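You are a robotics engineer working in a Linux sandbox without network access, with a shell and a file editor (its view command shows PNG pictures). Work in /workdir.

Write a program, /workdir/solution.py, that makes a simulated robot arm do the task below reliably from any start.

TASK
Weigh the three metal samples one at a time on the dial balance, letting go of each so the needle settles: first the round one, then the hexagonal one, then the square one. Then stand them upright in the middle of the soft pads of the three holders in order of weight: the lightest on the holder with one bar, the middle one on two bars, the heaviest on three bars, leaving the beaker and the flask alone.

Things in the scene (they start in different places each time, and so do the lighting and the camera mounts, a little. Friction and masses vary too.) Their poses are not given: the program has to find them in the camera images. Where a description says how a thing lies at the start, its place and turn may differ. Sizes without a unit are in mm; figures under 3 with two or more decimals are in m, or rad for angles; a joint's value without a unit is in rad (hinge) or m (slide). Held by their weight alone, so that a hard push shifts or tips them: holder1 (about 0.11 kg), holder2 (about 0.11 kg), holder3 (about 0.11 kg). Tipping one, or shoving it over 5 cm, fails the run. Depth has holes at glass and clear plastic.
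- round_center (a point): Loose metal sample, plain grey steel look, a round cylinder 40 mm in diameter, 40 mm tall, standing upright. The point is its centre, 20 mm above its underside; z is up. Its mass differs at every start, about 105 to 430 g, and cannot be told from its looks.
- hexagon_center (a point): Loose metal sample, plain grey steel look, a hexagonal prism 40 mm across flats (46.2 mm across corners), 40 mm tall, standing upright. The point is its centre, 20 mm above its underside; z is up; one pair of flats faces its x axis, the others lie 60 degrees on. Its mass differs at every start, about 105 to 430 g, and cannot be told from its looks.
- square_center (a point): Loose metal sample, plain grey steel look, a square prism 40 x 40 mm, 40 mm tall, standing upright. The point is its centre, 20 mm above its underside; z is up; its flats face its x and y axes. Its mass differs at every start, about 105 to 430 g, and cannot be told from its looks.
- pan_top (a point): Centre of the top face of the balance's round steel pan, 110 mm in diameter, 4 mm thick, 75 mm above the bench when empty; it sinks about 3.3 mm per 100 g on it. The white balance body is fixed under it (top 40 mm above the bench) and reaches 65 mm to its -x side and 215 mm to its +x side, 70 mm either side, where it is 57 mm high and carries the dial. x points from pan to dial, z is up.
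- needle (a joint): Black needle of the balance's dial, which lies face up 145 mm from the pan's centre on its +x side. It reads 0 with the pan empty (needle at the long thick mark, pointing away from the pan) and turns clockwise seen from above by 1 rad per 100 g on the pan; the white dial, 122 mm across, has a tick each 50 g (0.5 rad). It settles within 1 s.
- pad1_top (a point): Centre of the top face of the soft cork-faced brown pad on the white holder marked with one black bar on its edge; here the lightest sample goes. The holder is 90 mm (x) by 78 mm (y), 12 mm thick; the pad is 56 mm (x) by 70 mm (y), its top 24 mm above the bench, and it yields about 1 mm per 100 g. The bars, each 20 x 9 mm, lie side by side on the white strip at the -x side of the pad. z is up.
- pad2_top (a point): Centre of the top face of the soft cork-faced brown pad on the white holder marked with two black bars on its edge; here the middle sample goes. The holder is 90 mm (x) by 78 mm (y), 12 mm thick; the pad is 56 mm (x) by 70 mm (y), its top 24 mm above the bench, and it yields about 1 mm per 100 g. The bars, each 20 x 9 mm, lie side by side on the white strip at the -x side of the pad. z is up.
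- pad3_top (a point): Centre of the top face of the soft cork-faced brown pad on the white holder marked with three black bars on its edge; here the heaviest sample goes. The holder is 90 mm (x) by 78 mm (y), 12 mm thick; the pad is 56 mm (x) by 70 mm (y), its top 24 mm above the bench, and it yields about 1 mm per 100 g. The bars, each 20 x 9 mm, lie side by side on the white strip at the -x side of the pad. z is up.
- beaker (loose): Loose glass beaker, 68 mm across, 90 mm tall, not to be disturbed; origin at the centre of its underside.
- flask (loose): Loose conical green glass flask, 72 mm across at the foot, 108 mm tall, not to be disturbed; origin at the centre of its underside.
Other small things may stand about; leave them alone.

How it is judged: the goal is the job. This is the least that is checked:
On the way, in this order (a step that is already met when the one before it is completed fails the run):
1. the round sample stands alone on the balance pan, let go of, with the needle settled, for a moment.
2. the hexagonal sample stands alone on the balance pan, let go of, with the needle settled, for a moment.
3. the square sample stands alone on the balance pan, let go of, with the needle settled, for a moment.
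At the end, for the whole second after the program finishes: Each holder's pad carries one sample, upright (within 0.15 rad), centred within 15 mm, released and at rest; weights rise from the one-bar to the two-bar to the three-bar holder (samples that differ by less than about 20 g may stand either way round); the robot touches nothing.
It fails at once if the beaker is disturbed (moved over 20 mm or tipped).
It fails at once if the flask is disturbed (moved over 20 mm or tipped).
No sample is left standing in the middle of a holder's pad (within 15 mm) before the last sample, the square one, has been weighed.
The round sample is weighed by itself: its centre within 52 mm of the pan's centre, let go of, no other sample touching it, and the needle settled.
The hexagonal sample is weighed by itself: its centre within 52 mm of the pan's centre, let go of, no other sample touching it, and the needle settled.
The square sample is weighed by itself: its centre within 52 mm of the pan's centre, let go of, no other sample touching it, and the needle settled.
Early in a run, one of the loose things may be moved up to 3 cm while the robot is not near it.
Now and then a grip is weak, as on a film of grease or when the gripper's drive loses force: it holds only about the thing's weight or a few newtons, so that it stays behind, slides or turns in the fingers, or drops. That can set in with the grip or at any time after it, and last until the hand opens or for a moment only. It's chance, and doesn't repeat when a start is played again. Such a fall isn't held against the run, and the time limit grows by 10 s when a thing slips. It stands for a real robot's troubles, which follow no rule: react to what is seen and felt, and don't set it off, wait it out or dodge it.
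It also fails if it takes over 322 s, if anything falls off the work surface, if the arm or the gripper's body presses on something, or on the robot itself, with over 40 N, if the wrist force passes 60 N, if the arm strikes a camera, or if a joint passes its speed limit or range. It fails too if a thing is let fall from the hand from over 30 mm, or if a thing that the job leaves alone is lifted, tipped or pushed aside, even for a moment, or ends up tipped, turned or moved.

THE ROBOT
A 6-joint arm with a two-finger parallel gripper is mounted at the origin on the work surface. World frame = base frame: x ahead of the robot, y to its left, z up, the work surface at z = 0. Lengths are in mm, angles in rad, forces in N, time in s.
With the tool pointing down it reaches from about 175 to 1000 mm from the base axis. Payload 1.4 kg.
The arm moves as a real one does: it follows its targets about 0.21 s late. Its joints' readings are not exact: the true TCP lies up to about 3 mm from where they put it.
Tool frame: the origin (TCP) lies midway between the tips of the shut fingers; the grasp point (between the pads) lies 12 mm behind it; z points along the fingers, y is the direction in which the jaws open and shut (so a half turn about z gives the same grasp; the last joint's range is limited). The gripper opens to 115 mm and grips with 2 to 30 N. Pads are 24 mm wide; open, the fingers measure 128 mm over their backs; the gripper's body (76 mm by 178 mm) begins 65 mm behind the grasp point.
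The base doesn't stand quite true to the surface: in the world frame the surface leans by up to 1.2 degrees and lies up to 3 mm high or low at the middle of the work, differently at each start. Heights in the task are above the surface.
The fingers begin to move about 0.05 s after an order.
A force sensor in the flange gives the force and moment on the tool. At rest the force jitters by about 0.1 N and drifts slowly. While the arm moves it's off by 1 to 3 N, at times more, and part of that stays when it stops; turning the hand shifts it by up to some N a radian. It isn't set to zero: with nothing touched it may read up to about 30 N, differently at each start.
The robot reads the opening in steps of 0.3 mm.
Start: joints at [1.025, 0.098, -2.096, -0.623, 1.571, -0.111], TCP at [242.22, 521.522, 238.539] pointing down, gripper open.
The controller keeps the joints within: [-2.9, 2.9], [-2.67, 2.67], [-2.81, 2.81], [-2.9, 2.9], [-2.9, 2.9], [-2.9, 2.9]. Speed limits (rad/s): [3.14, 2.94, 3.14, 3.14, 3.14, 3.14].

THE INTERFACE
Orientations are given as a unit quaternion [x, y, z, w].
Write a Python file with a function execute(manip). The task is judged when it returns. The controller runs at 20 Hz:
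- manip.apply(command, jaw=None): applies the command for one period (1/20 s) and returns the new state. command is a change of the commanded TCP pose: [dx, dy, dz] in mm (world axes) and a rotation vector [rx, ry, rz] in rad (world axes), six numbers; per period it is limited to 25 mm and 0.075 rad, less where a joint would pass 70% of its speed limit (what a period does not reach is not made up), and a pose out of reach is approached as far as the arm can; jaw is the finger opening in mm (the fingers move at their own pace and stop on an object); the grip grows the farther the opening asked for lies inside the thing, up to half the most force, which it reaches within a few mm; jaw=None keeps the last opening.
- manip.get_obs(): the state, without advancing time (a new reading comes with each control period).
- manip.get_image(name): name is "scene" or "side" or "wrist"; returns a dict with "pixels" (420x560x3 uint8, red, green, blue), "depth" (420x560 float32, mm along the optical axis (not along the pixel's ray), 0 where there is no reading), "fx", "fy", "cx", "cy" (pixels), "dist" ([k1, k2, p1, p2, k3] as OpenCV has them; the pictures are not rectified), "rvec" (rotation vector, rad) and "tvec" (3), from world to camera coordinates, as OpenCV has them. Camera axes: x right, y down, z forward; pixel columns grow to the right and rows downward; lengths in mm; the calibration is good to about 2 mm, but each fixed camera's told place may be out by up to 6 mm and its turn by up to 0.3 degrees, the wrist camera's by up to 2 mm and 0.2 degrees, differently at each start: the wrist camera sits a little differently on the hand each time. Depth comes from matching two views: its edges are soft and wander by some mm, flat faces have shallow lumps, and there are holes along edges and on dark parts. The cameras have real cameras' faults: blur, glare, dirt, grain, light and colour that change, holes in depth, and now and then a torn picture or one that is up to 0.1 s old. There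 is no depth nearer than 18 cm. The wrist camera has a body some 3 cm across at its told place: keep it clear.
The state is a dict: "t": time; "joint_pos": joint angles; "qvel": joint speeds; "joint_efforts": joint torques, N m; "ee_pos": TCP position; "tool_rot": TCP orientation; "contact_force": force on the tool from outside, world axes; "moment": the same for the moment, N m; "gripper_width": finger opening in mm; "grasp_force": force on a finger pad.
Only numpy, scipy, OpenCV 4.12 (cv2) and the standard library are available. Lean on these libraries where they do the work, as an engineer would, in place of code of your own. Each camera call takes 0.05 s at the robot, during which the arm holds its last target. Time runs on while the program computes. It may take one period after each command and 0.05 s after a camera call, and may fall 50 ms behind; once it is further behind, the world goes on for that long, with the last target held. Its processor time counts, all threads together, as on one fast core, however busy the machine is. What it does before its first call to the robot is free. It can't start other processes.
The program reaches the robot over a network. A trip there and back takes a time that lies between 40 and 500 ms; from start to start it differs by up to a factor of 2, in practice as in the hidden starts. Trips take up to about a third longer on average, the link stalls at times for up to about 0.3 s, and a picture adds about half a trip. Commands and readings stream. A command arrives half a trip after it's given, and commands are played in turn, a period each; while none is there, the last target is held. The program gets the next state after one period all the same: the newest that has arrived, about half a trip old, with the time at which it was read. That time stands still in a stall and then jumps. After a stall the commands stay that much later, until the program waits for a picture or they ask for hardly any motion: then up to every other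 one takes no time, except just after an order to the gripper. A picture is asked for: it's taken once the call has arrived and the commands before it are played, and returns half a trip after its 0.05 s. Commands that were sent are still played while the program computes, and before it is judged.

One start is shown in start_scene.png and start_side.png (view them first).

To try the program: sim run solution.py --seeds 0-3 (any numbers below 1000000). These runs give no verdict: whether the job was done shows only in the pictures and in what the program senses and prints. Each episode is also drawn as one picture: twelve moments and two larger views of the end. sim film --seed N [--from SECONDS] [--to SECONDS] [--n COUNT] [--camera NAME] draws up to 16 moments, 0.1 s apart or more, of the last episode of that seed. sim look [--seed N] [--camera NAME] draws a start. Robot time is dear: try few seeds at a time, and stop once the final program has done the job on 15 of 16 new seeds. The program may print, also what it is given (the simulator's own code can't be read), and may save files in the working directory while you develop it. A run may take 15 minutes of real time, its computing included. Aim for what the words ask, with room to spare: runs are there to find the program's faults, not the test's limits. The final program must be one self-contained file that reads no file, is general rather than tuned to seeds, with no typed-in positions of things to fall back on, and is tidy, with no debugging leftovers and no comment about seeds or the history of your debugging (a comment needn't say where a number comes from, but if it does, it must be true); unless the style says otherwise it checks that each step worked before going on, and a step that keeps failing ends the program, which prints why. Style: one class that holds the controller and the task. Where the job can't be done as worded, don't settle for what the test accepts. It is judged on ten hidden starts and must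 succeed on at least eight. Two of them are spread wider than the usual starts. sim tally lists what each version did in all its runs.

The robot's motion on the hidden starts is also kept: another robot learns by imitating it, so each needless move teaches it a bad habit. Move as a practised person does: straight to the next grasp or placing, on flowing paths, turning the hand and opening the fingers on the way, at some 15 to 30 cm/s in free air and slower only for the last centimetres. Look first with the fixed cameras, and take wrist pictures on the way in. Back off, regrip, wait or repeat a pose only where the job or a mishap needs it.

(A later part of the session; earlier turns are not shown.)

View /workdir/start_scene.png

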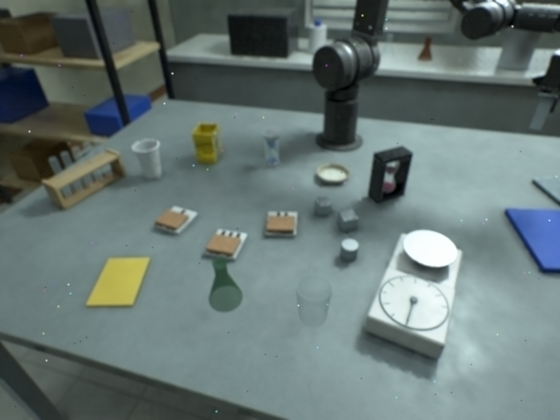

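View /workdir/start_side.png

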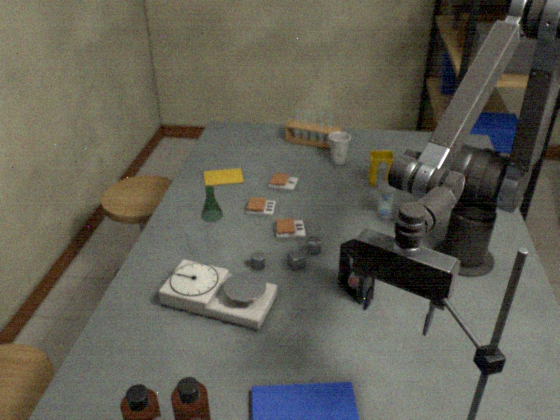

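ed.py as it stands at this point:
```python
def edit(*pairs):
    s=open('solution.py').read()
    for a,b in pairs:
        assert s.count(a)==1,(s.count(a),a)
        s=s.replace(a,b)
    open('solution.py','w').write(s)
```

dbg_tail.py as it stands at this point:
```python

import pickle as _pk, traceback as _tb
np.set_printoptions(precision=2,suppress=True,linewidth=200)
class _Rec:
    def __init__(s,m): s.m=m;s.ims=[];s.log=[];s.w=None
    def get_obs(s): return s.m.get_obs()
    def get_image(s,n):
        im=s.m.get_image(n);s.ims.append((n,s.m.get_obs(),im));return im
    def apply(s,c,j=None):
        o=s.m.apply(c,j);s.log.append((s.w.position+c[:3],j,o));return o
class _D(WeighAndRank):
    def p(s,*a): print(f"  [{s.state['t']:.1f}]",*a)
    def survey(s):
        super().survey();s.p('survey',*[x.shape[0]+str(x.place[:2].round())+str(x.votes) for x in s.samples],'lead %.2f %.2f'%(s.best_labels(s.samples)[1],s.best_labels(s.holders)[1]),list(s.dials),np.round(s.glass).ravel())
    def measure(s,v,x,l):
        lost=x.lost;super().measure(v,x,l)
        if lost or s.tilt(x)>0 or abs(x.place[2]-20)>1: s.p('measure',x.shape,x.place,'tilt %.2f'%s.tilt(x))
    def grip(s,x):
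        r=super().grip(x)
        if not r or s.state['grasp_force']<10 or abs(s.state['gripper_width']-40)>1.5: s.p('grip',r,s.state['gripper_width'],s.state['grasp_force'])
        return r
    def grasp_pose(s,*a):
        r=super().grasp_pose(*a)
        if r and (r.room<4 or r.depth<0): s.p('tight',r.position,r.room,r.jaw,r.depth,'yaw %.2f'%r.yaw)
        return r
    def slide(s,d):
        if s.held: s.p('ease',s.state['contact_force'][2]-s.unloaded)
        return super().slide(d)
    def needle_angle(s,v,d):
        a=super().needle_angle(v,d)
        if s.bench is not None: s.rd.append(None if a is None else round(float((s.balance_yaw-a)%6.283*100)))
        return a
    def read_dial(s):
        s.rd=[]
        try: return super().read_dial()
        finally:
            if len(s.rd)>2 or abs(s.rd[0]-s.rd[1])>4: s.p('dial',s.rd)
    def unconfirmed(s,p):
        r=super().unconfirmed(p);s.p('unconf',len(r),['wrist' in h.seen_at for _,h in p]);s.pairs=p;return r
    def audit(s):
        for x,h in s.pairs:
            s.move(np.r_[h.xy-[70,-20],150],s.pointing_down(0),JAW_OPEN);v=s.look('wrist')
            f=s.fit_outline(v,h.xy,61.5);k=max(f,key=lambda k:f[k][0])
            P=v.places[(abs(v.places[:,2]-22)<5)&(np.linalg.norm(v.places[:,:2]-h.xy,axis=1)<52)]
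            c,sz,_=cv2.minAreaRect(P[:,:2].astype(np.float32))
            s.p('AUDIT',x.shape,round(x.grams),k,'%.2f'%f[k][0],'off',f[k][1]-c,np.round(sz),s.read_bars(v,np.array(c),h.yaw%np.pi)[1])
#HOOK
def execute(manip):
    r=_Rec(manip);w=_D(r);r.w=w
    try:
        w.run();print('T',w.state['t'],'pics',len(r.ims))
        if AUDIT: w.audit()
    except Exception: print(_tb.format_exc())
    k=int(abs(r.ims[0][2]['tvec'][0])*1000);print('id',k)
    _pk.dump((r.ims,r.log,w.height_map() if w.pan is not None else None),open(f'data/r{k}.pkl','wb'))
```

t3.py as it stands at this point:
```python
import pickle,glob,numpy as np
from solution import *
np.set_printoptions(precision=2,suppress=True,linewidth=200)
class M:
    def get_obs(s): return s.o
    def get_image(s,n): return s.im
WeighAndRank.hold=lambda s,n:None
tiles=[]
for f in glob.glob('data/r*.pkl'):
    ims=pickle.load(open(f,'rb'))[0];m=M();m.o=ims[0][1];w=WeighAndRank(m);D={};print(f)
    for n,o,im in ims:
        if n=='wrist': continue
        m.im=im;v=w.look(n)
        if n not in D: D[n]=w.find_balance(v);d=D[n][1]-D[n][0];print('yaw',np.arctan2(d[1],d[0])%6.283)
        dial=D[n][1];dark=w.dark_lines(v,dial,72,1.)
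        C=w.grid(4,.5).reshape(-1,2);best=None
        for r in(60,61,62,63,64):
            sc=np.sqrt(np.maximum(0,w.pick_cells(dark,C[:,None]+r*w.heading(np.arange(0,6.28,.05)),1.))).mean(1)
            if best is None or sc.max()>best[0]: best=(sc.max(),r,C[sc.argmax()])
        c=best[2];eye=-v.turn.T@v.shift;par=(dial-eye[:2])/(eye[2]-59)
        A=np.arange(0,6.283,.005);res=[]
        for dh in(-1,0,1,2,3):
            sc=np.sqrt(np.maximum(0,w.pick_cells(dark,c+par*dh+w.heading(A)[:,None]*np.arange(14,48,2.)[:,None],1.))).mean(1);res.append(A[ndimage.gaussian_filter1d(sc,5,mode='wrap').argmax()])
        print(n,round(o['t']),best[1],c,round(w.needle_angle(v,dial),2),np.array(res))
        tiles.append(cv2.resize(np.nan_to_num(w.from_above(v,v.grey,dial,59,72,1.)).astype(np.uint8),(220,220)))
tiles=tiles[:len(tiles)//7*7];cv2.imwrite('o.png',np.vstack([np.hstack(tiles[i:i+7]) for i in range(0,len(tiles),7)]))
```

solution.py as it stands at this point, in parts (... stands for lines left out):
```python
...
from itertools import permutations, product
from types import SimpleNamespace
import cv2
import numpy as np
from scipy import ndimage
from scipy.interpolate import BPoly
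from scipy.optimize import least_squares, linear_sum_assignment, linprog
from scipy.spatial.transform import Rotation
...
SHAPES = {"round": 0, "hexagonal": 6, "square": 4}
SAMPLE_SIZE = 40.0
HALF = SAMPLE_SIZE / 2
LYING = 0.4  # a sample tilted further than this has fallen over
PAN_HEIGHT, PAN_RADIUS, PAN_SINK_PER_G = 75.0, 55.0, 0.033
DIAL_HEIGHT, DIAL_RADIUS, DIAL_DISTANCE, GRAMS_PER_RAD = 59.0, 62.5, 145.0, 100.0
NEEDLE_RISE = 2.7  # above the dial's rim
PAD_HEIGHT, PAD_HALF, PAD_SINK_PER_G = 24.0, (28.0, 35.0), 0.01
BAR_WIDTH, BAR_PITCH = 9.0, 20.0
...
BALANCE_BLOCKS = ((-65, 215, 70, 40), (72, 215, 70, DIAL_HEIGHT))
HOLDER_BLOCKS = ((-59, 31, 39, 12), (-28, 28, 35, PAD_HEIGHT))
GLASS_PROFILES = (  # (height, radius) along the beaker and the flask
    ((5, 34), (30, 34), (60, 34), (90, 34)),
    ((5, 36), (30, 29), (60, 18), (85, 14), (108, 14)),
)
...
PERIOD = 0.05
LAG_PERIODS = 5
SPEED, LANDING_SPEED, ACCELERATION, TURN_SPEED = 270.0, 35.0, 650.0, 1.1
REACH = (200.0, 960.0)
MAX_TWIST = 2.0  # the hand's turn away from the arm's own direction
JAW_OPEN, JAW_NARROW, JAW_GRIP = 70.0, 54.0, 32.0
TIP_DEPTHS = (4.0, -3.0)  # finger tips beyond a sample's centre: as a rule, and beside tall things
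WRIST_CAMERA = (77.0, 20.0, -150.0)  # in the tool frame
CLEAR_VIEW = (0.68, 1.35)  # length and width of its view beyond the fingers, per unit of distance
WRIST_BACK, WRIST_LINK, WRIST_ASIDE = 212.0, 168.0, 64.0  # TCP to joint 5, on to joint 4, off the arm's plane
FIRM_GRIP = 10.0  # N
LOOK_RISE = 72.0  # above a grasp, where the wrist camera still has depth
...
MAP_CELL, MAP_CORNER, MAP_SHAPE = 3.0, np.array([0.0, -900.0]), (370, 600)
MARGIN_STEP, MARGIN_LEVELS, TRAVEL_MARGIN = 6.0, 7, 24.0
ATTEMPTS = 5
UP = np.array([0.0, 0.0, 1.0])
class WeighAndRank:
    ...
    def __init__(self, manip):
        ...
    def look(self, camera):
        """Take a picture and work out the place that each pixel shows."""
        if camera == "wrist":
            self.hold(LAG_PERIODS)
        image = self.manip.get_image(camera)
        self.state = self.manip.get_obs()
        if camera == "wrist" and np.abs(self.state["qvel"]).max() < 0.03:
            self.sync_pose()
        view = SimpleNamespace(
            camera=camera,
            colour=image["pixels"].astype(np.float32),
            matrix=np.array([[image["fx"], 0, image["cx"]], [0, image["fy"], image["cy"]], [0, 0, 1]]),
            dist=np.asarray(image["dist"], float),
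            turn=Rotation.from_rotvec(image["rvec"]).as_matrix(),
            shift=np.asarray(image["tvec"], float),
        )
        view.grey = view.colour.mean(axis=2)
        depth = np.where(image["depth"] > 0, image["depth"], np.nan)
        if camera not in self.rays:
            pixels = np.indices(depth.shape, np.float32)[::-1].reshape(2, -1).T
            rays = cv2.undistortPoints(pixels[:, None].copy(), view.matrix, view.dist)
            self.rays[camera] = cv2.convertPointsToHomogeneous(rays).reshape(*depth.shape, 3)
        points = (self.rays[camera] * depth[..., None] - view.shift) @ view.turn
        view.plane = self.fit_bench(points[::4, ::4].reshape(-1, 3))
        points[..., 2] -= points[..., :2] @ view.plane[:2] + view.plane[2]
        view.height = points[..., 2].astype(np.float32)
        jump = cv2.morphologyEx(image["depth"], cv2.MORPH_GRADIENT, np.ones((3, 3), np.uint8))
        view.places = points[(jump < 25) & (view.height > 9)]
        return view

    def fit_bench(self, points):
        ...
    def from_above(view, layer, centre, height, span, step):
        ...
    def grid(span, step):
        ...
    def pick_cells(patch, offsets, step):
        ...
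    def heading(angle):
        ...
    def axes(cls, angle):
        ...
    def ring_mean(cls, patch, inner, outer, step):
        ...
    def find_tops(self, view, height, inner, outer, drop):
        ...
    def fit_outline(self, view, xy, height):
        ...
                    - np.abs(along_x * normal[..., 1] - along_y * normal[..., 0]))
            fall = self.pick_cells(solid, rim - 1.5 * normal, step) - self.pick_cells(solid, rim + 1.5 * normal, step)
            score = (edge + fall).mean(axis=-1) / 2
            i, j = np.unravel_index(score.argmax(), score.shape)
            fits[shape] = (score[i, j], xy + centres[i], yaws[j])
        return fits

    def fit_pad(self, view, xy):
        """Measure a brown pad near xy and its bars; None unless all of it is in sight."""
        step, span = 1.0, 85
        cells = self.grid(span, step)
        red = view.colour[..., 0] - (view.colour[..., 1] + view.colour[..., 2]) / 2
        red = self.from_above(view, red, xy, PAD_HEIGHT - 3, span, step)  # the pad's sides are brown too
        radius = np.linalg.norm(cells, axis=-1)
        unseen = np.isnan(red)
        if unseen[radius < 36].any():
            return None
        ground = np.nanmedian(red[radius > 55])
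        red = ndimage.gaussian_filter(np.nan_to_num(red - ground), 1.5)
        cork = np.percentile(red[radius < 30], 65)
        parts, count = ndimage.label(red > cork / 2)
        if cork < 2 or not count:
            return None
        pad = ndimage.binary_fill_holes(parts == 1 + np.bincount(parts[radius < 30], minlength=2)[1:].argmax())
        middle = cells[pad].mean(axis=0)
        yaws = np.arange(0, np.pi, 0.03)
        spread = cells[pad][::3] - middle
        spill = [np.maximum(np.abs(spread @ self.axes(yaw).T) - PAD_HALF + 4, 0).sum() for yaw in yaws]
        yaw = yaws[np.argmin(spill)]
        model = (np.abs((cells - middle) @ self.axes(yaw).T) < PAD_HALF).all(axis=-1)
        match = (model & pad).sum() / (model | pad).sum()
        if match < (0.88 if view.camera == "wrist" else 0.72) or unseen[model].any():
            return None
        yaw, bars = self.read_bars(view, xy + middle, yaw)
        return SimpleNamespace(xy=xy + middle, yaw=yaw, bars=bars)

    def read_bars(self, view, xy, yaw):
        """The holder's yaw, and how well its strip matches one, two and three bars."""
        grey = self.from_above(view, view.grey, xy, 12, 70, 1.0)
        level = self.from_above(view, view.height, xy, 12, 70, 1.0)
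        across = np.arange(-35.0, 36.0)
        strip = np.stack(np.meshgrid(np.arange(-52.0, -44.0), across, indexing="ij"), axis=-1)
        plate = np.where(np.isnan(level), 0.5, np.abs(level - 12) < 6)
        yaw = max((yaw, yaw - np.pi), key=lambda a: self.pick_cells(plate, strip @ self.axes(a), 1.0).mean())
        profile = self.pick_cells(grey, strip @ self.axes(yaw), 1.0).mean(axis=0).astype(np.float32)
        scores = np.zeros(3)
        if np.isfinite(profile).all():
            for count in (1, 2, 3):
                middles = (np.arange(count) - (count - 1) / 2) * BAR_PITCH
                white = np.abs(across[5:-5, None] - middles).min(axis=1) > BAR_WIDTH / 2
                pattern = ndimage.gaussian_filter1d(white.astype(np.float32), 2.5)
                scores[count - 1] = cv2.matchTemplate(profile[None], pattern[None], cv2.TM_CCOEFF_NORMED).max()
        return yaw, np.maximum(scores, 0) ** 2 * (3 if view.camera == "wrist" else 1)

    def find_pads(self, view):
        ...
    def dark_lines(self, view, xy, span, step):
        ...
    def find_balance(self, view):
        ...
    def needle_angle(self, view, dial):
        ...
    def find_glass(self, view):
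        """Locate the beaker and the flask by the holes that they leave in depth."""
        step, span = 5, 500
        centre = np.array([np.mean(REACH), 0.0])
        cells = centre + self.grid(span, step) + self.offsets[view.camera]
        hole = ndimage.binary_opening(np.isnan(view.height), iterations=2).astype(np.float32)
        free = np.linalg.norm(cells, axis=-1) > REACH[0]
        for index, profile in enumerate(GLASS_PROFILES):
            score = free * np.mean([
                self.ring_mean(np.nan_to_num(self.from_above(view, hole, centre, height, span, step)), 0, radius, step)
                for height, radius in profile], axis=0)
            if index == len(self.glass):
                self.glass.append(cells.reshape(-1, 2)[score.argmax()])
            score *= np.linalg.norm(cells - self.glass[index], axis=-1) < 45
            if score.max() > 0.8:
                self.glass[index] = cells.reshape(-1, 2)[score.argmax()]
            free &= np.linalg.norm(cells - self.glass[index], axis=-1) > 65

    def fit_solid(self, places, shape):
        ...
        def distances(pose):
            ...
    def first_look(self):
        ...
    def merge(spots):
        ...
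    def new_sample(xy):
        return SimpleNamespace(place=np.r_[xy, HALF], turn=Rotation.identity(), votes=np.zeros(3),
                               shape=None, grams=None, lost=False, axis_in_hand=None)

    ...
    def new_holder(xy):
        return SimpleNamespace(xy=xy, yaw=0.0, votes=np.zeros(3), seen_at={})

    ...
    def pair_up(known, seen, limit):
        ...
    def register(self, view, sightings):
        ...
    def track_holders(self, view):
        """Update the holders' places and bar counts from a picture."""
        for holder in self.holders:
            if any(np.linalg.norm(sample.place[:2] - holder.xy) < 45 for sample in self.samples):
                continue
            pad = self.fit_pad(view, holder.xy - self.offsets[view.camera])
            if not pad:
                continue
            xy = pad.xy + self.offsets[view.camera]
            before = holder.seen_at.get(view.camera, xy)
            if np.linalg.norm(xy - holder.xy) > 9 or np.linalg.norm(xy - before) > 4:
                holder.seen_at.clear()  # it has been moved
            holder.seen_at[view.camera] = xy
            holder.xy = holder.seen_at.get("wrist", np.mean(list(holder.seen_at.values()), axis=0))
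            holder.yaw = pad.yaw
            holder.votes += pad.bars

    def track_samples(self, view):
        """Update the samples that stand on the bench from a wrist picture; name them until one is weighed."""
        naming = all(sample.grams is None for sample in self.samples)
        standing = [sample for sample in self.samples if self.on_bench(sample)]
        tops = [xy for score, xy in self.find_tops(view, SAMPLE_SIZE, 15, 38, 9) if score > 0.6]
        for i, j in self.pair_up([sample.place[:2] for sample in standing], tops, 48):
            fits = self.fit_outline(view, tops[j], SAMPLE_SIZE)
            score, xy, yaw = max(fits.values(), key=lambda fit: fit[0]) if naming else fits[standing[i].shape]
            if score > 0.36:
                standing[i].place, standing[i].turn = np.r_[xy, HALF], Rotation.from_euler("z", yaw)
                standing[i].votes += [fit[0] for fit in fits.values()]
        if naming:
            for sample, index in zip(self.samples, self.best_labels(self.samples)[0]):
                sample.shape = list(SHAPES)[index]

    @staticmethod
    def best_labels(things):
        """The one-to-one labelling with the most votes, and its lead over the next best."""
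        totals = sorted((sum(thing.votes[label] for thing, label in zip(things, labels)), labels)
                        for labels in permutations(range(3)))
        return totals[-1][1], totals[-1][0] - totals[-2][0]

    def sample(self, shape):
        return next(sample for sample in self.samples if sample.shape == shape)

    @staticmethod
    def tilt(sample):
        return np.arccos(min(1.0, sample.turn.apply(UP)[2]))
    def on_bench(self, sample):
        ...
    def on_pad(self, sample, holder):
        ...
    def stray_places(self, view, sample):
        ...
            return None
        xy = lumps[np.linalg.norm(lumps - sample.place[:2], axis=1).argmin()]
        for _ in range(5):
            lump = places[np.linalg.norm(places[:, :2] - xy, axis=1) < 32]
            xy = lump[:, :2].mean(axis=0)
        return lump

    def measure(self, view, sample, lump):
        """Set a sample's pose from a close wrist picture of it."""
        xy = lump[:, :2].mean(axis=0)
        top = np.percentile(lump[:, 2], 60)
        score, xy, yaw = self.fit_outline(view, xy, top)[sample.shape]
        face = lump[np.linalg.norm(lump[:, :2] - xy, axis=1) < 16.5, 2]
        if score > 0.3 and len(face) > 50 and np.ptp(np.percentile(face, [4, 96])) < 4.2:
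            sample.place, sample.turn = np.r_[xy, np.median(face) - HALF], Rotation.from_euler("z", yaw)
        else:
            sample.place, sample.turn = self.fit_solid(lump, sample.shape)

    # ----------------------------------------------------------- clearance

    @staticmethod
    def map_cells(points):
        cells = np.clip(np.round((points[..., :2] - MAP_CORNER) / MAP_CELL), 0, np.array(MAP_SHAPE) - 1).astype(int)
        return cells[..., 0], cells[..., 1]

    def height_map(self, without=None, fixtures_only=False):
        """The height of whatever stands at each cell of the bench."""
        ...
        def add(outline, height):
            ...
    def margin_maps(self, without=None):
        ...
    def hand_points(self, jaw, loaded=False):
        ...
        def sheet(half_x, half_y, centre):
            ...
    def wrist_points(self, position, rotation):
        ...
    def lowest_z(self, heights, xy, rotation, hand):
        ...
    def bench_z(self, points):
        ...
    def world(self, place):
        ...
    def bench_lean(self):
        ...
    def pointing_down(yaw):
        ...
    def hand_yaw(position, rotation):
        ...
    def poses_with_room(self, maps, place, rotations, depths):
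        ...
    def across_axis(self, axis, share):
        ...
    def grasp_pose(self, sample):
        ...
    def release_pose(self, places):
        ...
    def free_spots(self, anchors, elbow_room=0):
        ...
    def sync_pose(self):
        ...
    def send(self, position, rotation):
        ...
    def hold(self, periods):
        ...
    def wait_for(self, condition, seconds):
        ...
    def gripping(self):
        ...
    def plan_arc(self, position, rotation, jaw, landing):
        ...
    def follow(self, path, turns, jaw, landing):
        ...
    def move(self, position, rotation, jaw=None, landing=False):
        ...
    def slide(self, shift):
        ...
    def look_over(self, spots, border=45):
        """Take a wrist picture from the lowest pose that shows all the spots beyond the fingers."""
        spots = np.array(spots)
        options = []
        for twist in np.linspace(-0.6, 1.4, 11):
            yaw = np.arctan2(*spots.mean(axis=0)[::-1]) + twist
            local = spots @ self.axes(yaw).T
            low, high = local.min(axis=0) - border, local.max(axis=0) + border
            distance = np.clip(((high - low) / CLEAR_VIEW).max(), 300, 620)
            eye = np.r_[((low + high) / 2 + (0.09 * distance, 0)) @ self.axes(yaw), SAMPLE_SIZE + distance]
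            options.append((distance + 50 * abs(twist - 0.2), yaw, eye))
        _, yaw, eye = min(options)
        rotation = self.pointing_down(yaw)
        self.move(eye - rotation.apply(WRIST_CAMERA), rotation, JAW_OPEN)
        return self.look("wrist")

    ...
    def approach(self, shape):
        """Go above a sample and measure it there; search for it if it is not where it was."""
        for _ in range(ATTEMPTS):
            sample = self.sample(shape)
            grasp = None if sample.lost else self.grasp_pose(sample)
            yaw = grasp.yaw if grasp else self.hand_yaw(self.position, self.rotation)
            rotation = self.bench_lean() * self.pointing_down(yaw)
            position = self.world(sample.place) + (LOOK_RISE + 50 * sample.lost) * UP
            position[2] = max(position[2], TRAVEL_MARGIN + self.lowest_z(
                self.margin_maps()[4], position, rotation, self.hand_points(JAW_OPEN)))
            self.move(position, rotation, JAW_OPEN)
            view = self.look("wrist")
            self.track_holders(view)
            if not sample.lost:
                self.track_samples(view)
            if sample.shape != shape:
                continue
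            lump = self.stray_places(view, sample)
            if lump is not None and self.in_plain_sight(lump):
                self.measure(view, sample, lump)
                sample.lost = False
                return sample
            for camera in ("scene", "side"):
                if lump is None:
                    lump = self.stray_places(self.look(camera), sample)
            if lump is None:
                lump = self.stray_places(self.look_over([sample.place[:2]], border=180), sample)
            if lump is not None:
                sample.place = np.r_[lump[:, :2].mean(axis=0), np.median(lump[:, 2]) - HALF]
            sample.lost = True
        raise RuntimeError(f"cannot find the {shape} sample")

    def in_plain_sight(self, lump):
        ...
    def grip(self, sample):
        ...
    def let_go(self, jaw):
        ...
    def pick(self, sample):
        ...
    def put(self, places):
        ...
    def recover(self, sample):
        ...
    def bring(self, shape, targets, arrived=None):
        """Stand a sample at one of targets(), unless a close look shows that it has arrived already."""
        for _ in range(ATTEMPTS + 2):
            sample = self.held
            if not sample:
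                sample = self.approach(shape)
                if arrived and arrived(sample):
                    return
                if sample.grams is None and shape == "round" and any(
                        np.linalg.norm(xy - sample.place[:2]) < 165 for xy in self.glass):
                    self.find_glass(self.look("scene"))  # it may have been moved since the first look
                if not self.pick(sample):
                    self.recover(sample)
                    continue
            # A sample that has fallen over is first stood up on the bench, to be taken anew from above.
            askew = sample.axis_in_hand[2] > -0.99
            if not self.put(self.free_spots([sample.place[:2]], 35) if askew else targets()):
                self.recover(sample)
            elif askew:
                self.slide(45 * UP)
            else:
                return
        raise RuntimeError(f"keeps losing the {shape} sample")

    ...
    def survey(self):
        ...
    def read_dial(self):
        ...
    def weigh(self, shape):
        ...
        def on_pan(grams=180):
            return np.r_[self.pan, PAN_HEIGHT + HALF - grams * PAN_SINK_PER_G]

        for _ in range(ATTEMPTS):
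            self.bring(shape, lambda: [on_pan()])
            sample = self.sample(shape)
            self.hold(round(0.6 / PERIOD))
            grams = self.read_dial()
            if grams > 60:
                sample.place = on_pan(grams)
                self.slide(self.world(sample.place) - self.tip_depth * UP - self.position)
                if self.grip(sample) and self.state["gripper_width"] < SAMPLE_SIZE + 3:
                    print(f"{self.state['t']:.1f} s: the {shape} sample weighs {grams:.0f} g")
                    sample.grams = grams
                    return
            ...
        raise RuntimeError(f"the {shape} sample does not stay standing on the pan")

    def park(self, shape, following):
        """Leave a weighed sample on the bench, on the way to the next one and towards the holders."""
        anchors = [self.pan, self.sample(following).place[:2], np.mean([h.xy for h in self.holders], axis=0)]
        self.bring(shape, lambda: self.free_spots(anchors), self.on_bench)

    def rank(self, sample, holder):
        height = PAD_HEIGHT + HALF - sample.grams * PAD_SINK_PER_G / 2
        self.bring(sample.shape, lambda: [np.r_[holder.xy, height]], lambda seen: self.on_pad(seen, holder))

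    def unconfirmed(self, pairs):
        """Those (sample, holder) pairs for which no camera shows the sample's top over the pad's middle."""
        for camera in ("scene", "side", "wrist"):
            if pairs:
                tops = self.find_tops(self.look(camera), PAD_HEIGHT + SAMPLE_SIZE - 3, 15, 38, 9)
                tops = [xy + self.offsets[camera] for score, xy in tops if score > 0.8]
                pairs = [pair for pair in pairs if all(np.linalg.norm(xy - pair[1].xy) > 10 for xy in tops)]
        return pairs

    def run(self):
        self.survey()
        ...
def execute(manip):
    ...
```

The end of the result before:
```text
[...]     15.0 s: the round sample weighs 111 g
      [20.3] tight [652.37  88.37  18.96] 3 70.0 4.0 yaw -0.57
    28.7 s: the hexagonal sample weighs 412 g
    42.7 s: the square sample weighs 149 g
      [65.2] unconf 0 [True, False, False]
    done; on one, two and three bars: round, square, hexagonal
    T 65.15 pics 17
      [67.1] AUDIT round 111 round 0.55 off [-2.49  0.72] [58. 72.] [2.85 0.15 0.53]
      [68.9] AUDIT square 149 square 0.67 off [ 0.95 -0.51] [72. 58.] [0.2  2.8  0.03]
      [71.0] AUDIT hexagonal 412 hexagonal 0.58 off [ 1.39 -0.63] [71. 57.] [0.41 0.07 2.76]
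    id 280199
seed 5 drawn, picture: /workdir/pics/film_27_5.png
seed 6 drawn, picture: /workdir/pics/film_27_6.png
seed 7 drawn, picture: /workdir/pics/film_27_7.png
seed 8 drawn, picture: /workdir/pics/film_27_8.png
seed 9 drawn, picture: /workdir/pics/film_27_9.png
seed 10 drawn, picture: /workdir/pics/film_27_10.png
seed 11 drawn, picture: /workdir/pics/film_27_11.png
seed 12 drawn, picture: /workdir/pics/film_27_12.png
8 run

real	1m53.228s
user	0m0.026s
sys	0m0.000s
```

```bash
cd /workdir; cat > t4.py <<'E'
import pickle,sys,numpy as np
from solution import *
np.set_printoptions(precision=1,suppress=True,linewidth=200)
class M:
    def get_obs(s): return s.o
    def get_image(s,n): return s.im
WeighAndRank.hold=lambda s,n:None
ims=pickle.load(open('data/r244780.pkl','rb'))[0];m=M();m.o=ims[0][1];w=WeighAndRank(m)
for n,o,im in ims:
    m.im=im;v=w.look(n);print(n,round(o['t']),sorted([p.xy for p in w.find_pads(v)],key=lambda x:x[0]),'|',[xy for s,xy in w.find_tops(v,40,15,38,9) if s>.9])
rows=[]
for k in(244780,253116,250645,250492):
    ims=pickle.load(open(f'data/r{k}.pkl','rb'))[0]
    rows.append(np.hstack([np.clip(im['pixels'][:300,:,::-1]*(110/np.median(im['pixels'][:250])),0,255).astype(np.uint8) for n,o,im in ims[-3:]]))
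cv2.imwrite('o.png',np.vstack(rows))
print([w.tilt(SimpleNamespace(turn=Rotation.from_euler('z',a))) for a in np.arange(0,.5,.04)])
E
python3 t4.py
```

View /workdir/o.png

```text
scene 1 [array([ 417.5, -214.9]), array([ 587.3, -134.7]), array([ 593.7, -282. ])] | [array([631.4,  77.6]), array([487.,   0.]), array([422.9, 142.3])]
side 1 [array([ 424.2, -213. ]), array([ 594. , -130.8]), array([ 600.9, -278.4])] | [array([629.2,  91.8]), array([482.2,   4.5]), array([420.6, 148.6])]
wrist 5 [array([ 419.8, -213.6]), array([ 589.5, -139.8])] | [array([629.,  71.]), array([471.5,  14. ]), array([420.2, 137.9])]
wrist 8 [] | [array([420., 140.]), array([558.6, 218.1])]
scene 14 [array([ 417.4, -214.3]), array([ 588.4, -135.1]), array([ 593.8, -282. ])] | [array([471.9,  17.9]), array([632.4,  77. ])]
side 15 [array([ 600.7, -277.8])] | [array([469. ,  21.4])]
wrist 22 [] | [array([628.4,  72.1]), array([471.3,  15.1])]
scene 29 [array([ 417.4, -214.1]), array([ 588.4, -135.2]), array([ 593.7, -282.1])] | [array([632.3,  77.1]), array([547.7, -37.1])]
side 29 [array([ 600.8, -277.4])] | []
wrist 38 [] | [array([553.8, 114. ]), array([630.6,  70.4]), array([546.8, -40.4]), array([559.2, 211.3])]
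scene 44 [array([ 417.3, -214.1]), array([ 588.4, -135.2]), array([ 593.9, -282.1])] | [array([555.1, 120.3]), array([547.2, -35.8])]
side 45 [array([ 600.7, -277.5])] | []
wrist 52 [] | [array([546.3, -43. ])]
wrist 60 [] | [array([553.1, 114.5])]
scene 67 [array([ 597.4, -124.1])] | []
wrist 70 [array([ 417.8, -222.5])] | []
wrist 72 [] | []
wrist 74 [] | []
[np.float64(0.0), np.float64(0.0), np.float64(0.0), np.float64(0.0), np.float64(0.0), np.float64(0.0), np.float64(0.0), np.float64(1.4901161193847656e-08), np.float64(1.4901161193847656e-08), np.float64(0.0), np.float64(0.0), np.float64(0.0), np.float64(0.0)]
```

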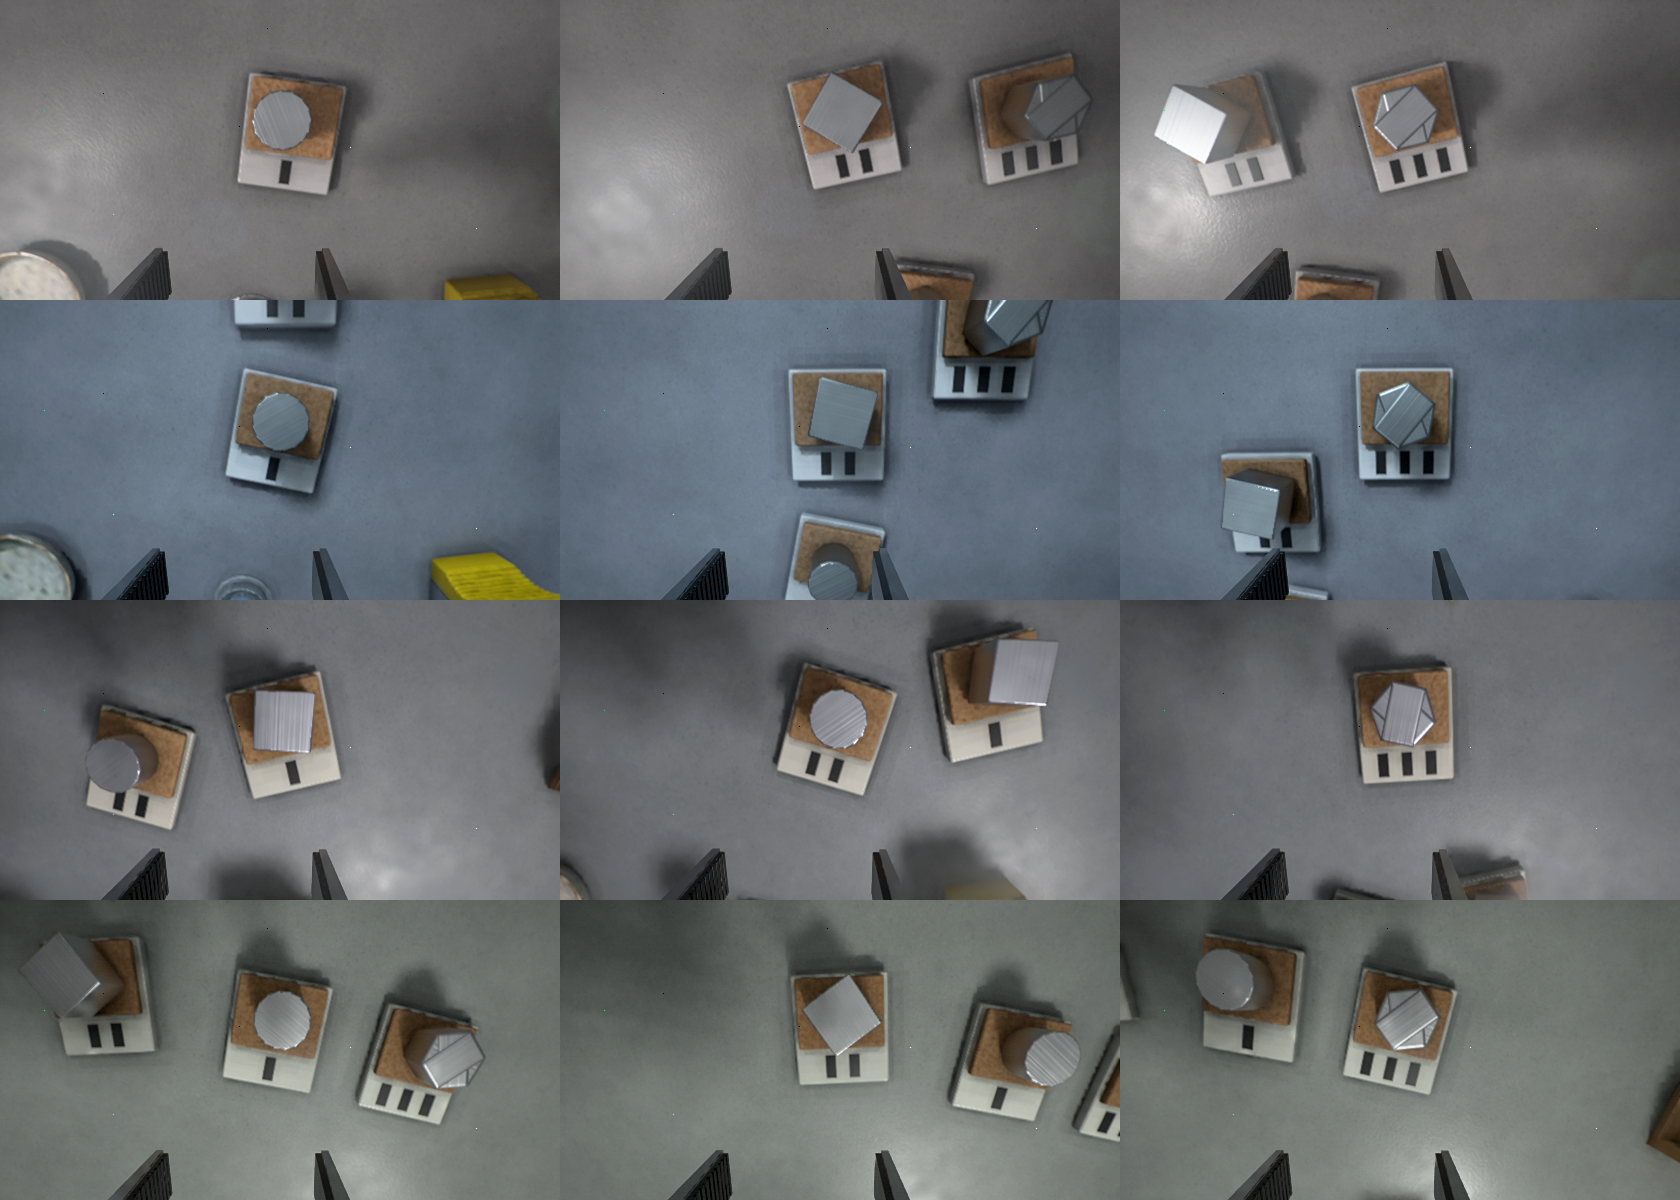

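```bash
cd /workdir; python3 - <<'E'
from ed import edit
s=open('solution.py').read()
edit((s[s.index("    def fit_pad"):s.index("    def read_bars")],'''    def fit_pad(self, view, xy):
        """Measure a brown pad near xy and its bars; None unless enough of it is in sight."""
        step, span = 1.0, 85
        cells = self.grid(span, step)
        radius = np.linalg.norm(cells, axis=-1)
        height = PAD_HEIGHT - 3  # the pad's sides are brown too
        red = self.from_above(view, view.red, xy, height, span, step)
        seen = self.from_above(view, view.holes, xy, height, span, step) < 0.1
        if seen[radius < 30].mean() < 0.5 or not seen[radius > 55].any():
            return None
        red = ndimage.gaussian_filter(np.nan_to_num(red - np.median(red[seen & (radius > 55)])), 1.5)
        cork = np.percentile(red[seen & (radius < 30)], 70)
        brown = seen & (red > cork / 2)
        evidence = (2.0 * brown - seen).astype(np.float32)
        fits = []
        for yaw in np.arange(0, np.pi, 0.05):
            turned = cv2.warpAffine(evidence, cv2.getRotationMatrix2D((span, span), -np.degrees(yaw), 1), seen.shape)
            score = cv2.GaussianBlur(cv2.blur(turned, [int(2 * half) + 1 for half in PAD_HALF[::-1]]), (0, 0), 2)
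            fits.append((score.max(), yaw, cells.reshape(-1, 2)[score.argmax()] @ self.axes(yaw)))
        _, yaw, middle = max(fits)
        outside = (np.abs((cells - middle) @ self.axes(yaw).T) - PAD_HALF).max(axis=-1)
        match = (brown & (outside < 0)).sum() / max(((brown | (outside < 0)) & seen & (outside < 10)).sum(), 1)
        least_match, least_seen = (0.88, 0.97) if view.camera == "wrist" else (0.75, 0.65)
        if cork < 2 or match < least_match or seen[outside < 5].mean() < least_seen:
            return None
        yaw, bars = self.read_bars(view, xy + middle, yaw)
        return SimpleNamespace(xy=xy + middle, yaw=yaw, bars=bars)

'''),
("""            colour=image["pixels"].astype(np.float32),
""",""),
("""        view.grey = view.colour.mean(axis=2)
""","""        view.grey = image["pixels"] @ np.float32([1, 1, 1]) / 3
        view.red = image["pixels"] @ np.float32([1, -0.5, -0.5])
        speckle = np.ones((13, 13) if camera == "wrist" else (5, 5), np.uint8)
        view.holes = cv2.morphologyEx(np.float32(image["depth"] <= 0), cv2.MORPH_OPEN, speckle)  # glass or the hand
"""),
("""        hole = ndimage.binary_opening(np.isnan(view.height), iterations=2).astype(np.float32)
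""",""),
("""            score = free * np.mean([
                self.ring_mean(np.nan_to_num(self.from_above(view, hole, centre, height, span, step)), 0, radius, step)
                for height, radius in profile], axis=0)
""","""            cuts = [(self.from_above(view, view.holes, centre, z, span, step), radius) for z, radius in profile]
            score = free * np.mean([self.ring_mean(cut > 0.5, 0, radius, step) for cut, radius in cuts], axis=0)
"""),
("seen_at={})","seen_at={}, seen_time=0.0)"),
("""            holder.yaw = pad.yaw
""","""            holder.yaw, holder.seen_time = pad.yaw, self.state["t"]
"""),
("name them until one is weighed","name them until one is taken"),
("naming = all(sample.grams is None for sample in self.samples)","naming = self.untouched()"),
("""    def sample(self, shape):""","""    def untouched(self):
        return all(sample.axis_in_hand is None for sample in self.samples)

    def sample(self, shape):"""),
("""                if sample.grams is None and shape == "round" and any(
                        np.linalg.norm(xy - sample.place[:2]) < 165 for xy in self.glass):""",
"""                if self.untouched() and any(np.linalg.norm(xy - sample.place[:2]) < 165 for xy in self.glass):"""),
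(s[s.index("    def measure"):s.index("    # ----------------------------------------------------------- clearance")],'''    def measure(self, view, sample, lump):
        """Set a sample's pose from a close wrist picture; False if the fingers may hide part of it."""
        ahead, aside, _ = self.rotation.apply(self.world(lump.mean(axis=0)) - self.position, inverse=True)
        in_sight = (abs(ahead) < 40 and abs(aside) < 18) or (25 < ahead < 80 and abs(aside) < 60)
        score, xy, yaw = self.fit_outline(view, lump[:, :2].mean(axis=0), np.percentile(lump[:, 2], 60))[sample.shape]
        face = lump[np.linalg.norm(lump[:, :2] - xy, axis=1) < 16.5, 2]
        flat = len(face) > 50 and np.ptp(np.percentile(face, [4, 96])) < 4.2
        if flat and score > (0.3 if in_sight else 0.45):
            sample.place, sample.turn = np.r_[xy, np.median(face) - HALF], Rotation.from_euler("z", yaw)
            return True
        if in_sight:
            sample.place, sample.turn = self.fit_solid(lump, sample.shape)
        return in_sight

'''),
(s[s.index("            if lump is not None and self.in_plain_sight"):s.index("    def grip(")],'''            sample.lost = lump is None
            if lump is not None and self.measure(view, sample, lump):
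                return sample
            for camera in ("scene", "side"):
                if lump is None:
                    lump = self.stray_places(self.look(camera), sample)
            if lump is None:
                lump = self.stray_places(self.look_over([sample.place[:2]], border=180), sample)
            if lump is not None:
                sample.place = np.r_[lump[:, :2].mean(axis=0), np.median(lump[:, 2]) - HALF]
        raise RuntimeError(f"cannot find the {shape} sample")

'''),
("rotation.apply(WRIST_CAMERA), rotation, JAW_OPEN)","rotation.apply(WRIST_CAMERA), rotation, JAW_GRIP if self.held else JAW_OPEN)"),
(s[s.index("    def rank("):s.index("    def unconfirmed")],'''    def rank(self, sample, holder):
        """Stand a sample on a holder's pad, looking on the way if no camera has seen the pad of late."""
        def pad():
            if self.state["t"] - holder.seen_time > 35:
                self.track_holders(self.look_over([holder.xy]))
            return [np.r_[holder.xy, PAD_HEIGHT + HALF - sample.grams * PAD_SINK_PER_G / 2]]

        self.bring(sample.shape, pad, lambda seen: self.on_pad(seen, holder))

'''))
s=open('solution.py').read()
edit(('self.state["t"] - holder.seen_time > 35','holder.seen_time < self.sample("hexagonal").weighed_time'),
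("if no camera has seen the pad of late","if the pad was last seen early in the run"),
("grams=None, lost=False","grams=None, weighed_time=None, lost=False"),
("sample.grams = grams\n","sample.grams, sample.weighed_time = grams, self.state[\"t\"]\n"))
d=open('dbg_tail.py').read()
d=d.replace("lost=x.lost;super().measure(v,x,l)\n        if lost or s.tilt(x)>0 or","r=super().measure(v,x,l)\n        if not r or s.tilt(x)>1e-4 or").replace("'tilt %.2f'%s.tilt(x))","'tilt %.2f'%s.tilt(x),r)\n        return r")
d=d.replace("f=s.fit_outline(v,h.xy,61.5)","f=s.fit_outline(v,h.xy,64-x.grams/100)")
open('dbg_tail.py','w').write(d)
E
cat > t5.py <<'E'
import pickle,glob,time,numpy as np
from solution import *
np.set_printoptions(precision=0,suppress=True,linewidth=250)
class M:
    def get_obs(s): return s.o
    def get_image(s,n): return s.im
WeighAndRank.hold=lambda s,n:None
for f in sorted(glob.glob('data/r*.pkl')):
    ims=pickle.load(open(f,'rb'))[0];m=M();m.o=ims[0][1];w=WeighAndRank(m);T=[]
    for n,o,im in ims[-3:]:
        m.im=im;v=w.look(n);c=o['ee_pos'][:2]+[70,-20]
        P=v.places[(abs(v.places[:,2]-22)<5)&(np.linalg.norm(v.places[:,:2]-c,axis=1)<54)];T.append(np.array(cv2.minAreaRect(P[:,:2].astype(np.float32))[0]))
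    E={};G=[];w.offsets['scene']=np.zeros(2)
    for n,o,im in ims[:12]:
        m.im=im;v=w.look(n)
        if n=='scene': w.find_glass(v);G.append(np.ravel(w.glass))
        for i,c in enumerate(T):
            p=w.fit_pad(v,c)
            if p:E.setdefault((n,i),[]).append(p.xy-c)
    print(f,'glass',G[0],np.ptp(G,axis=0))
    for n in('scene','side','wrist'): print('  ',n,' | '.join(' '.join('%.0f,%.0f'%tuple(e) for e in E.get((n,i),[])) for i in range(3)))
E
python3 t5.py
```

```text
data/r214148.pkl glass [765.  85. 805. -80.] [0. 0. 0. 0.]
   scene 4,1 4,1 4,1 4,1 | 7,1 8,2 8,2 8,2 | 5,2 5,2 5,2 5,2
   side -2,3 | 2,4 | -1,5 -1,3 -2,6
   wrist -2,-1 -1,1 | -0,1 1,1 | -2,0
data/r216110.pkl glass [745. 110. 815. -80.] [0. 0. 0. 0.]
   scene 3,3 2,3 2,3 2,3 | -1,3 -2,3 -2,3 -2,3 | -1,4 -1,4 -1,3 -1,3
   side 3,7 3,6 | 1,8 -1,5 | 2,6
   wrist  | -1,-1 | -1,0
data/r226084.pkl glass [ 735.   90.  825. -130.] [0. 0. 0. 0.]
   scene 4,3 4,3 4,3 4,3 | 4,4 4,5 4,5 4,5 | 6,4 5,3 6,4 5,4
   side 0,11 | 0,10 | -1,11 -1,10 -1,10 -1,10
   wrist  |  | 
data/r244312.pkl glass [ 805.   10.  770. -100.] [0. 0. 0. 0.]
   scene -2,3 -2,3 -2,4 -1,2 | -2,2 -2,3 -2,3 -2,3 | -2,2 -2,3 -2,3 -1,3
   side -0,4 1,6 2,5 1,6 | -0,4 | -1,4 -2,6 -2,5 -2,6
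   wrist  | -2,1 | -1,1
data/r244780.pkl glass [ 765.   50.  805. -120.] [0. 0. 0. 0.]
   scene -1,8 -1,8 -1,9 -1,9 | -2,7 -1,7 -1,7 -1,7 | -1,8 -1,8 -1,8 -1,8
   side 7,10 | 5,11 | 6,11 5,12 5,13 6,13
   wrist  | 1,2 | 
data/r248072.pkl glass [775.  95. 790. -90.] [0. 0. 0. 0.]
   scene 3,6 4,6 4,6 4,6 | 4,7 5,6 5,6 5,6 | 20,-4 6,6 6,6 6,6
   side 1,8 | 3,9 | 18,-1 4,8 4,8 4,9
   wrist 0,0 -0,1 |  | 
data/r250492.pkl glass [ 780.   65.  750. -140.] [0. 0. 0. 0.]
   scene 2,2 2,2 2,2 2,2 | 1,1 -0,1 1,1 | 3,2 2,1 3,2 3,2
   side 9,8 9,8 9,6 | 8,7 | 10,8 16,5
   wrist  | -1,-0 | 
data/r250645.pkl glass [ 790.   10.  775. -100.] [0. 0. 0. 0.]
   scene 10,8 10,7 10,7 10,8 | 11,5 11,5 11,5 11,5 | 9,6 9,6 9,6 9,6
   side -2,1 | -2,-1 | -3,1 -3,1 -3,1 -3,1
   wrist  |  | 
data/r253116.pkl glass [ 765.   35.  790. -150.] [0. 0. 0. 0.]
   scene 1,6 1,6 1,6 1,6 | 0,6 0,5 0,5 0,5 | -20,-2 2,6 2,6 2,6
   side 7,4 5,1 5,1 5,1 | 6,4 | -14,-3 9,3 9,3 9,3
   wrist -0,3 |  | 
data/r257201.pkl glass [ 720.   60.  790. -130.] [0. 0. 0. 0.]
   scene 2,5 2,5 2,4 | 3,4 3,5 3,4 3,4 | 4,5 4,5 4,5 4,5
   side 1,6 | -1,7 | 1,8
   wrist 0,1 1,-0 | 0,0 | 
data/r264382.pkl glass [ 745.   55.  815. -130.] [0. 0. 0. 0.]
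   scene 3,2 3,2 3,2 3,2 | 2,0 3,1 2,0 3,1 | 2,1 1,1 1,1 1,1
   side 2,11 | 2,9 | 1,10
   wrist  | -1,2 | 
data/r266500.pkl glass [ 715.  105.  815. -130.] [0. 0. 0. 0.]
   scene -7,-19 2,8 2,8 | 4,7 4,7 4,8 | 3,8 3,8 3,8
   side 4,-13 10,-17 | 14,13 | 14,13
   wrist 0,0 1,-0 | 2,3 | 
data/r280199.pkl glass [ 750.   65.  770. -155.] [0. 0. 0. 0.]
   scene -0,3 -0,3 -0,3 -0,3 | -0,2 -0,3 -0,2 -0,2 | 0,3 1,3 1,3 1,3
   side 7,5 | 8,6 16,18 | 8,5
   wrist -2,-1 -1,-0 |  |
```

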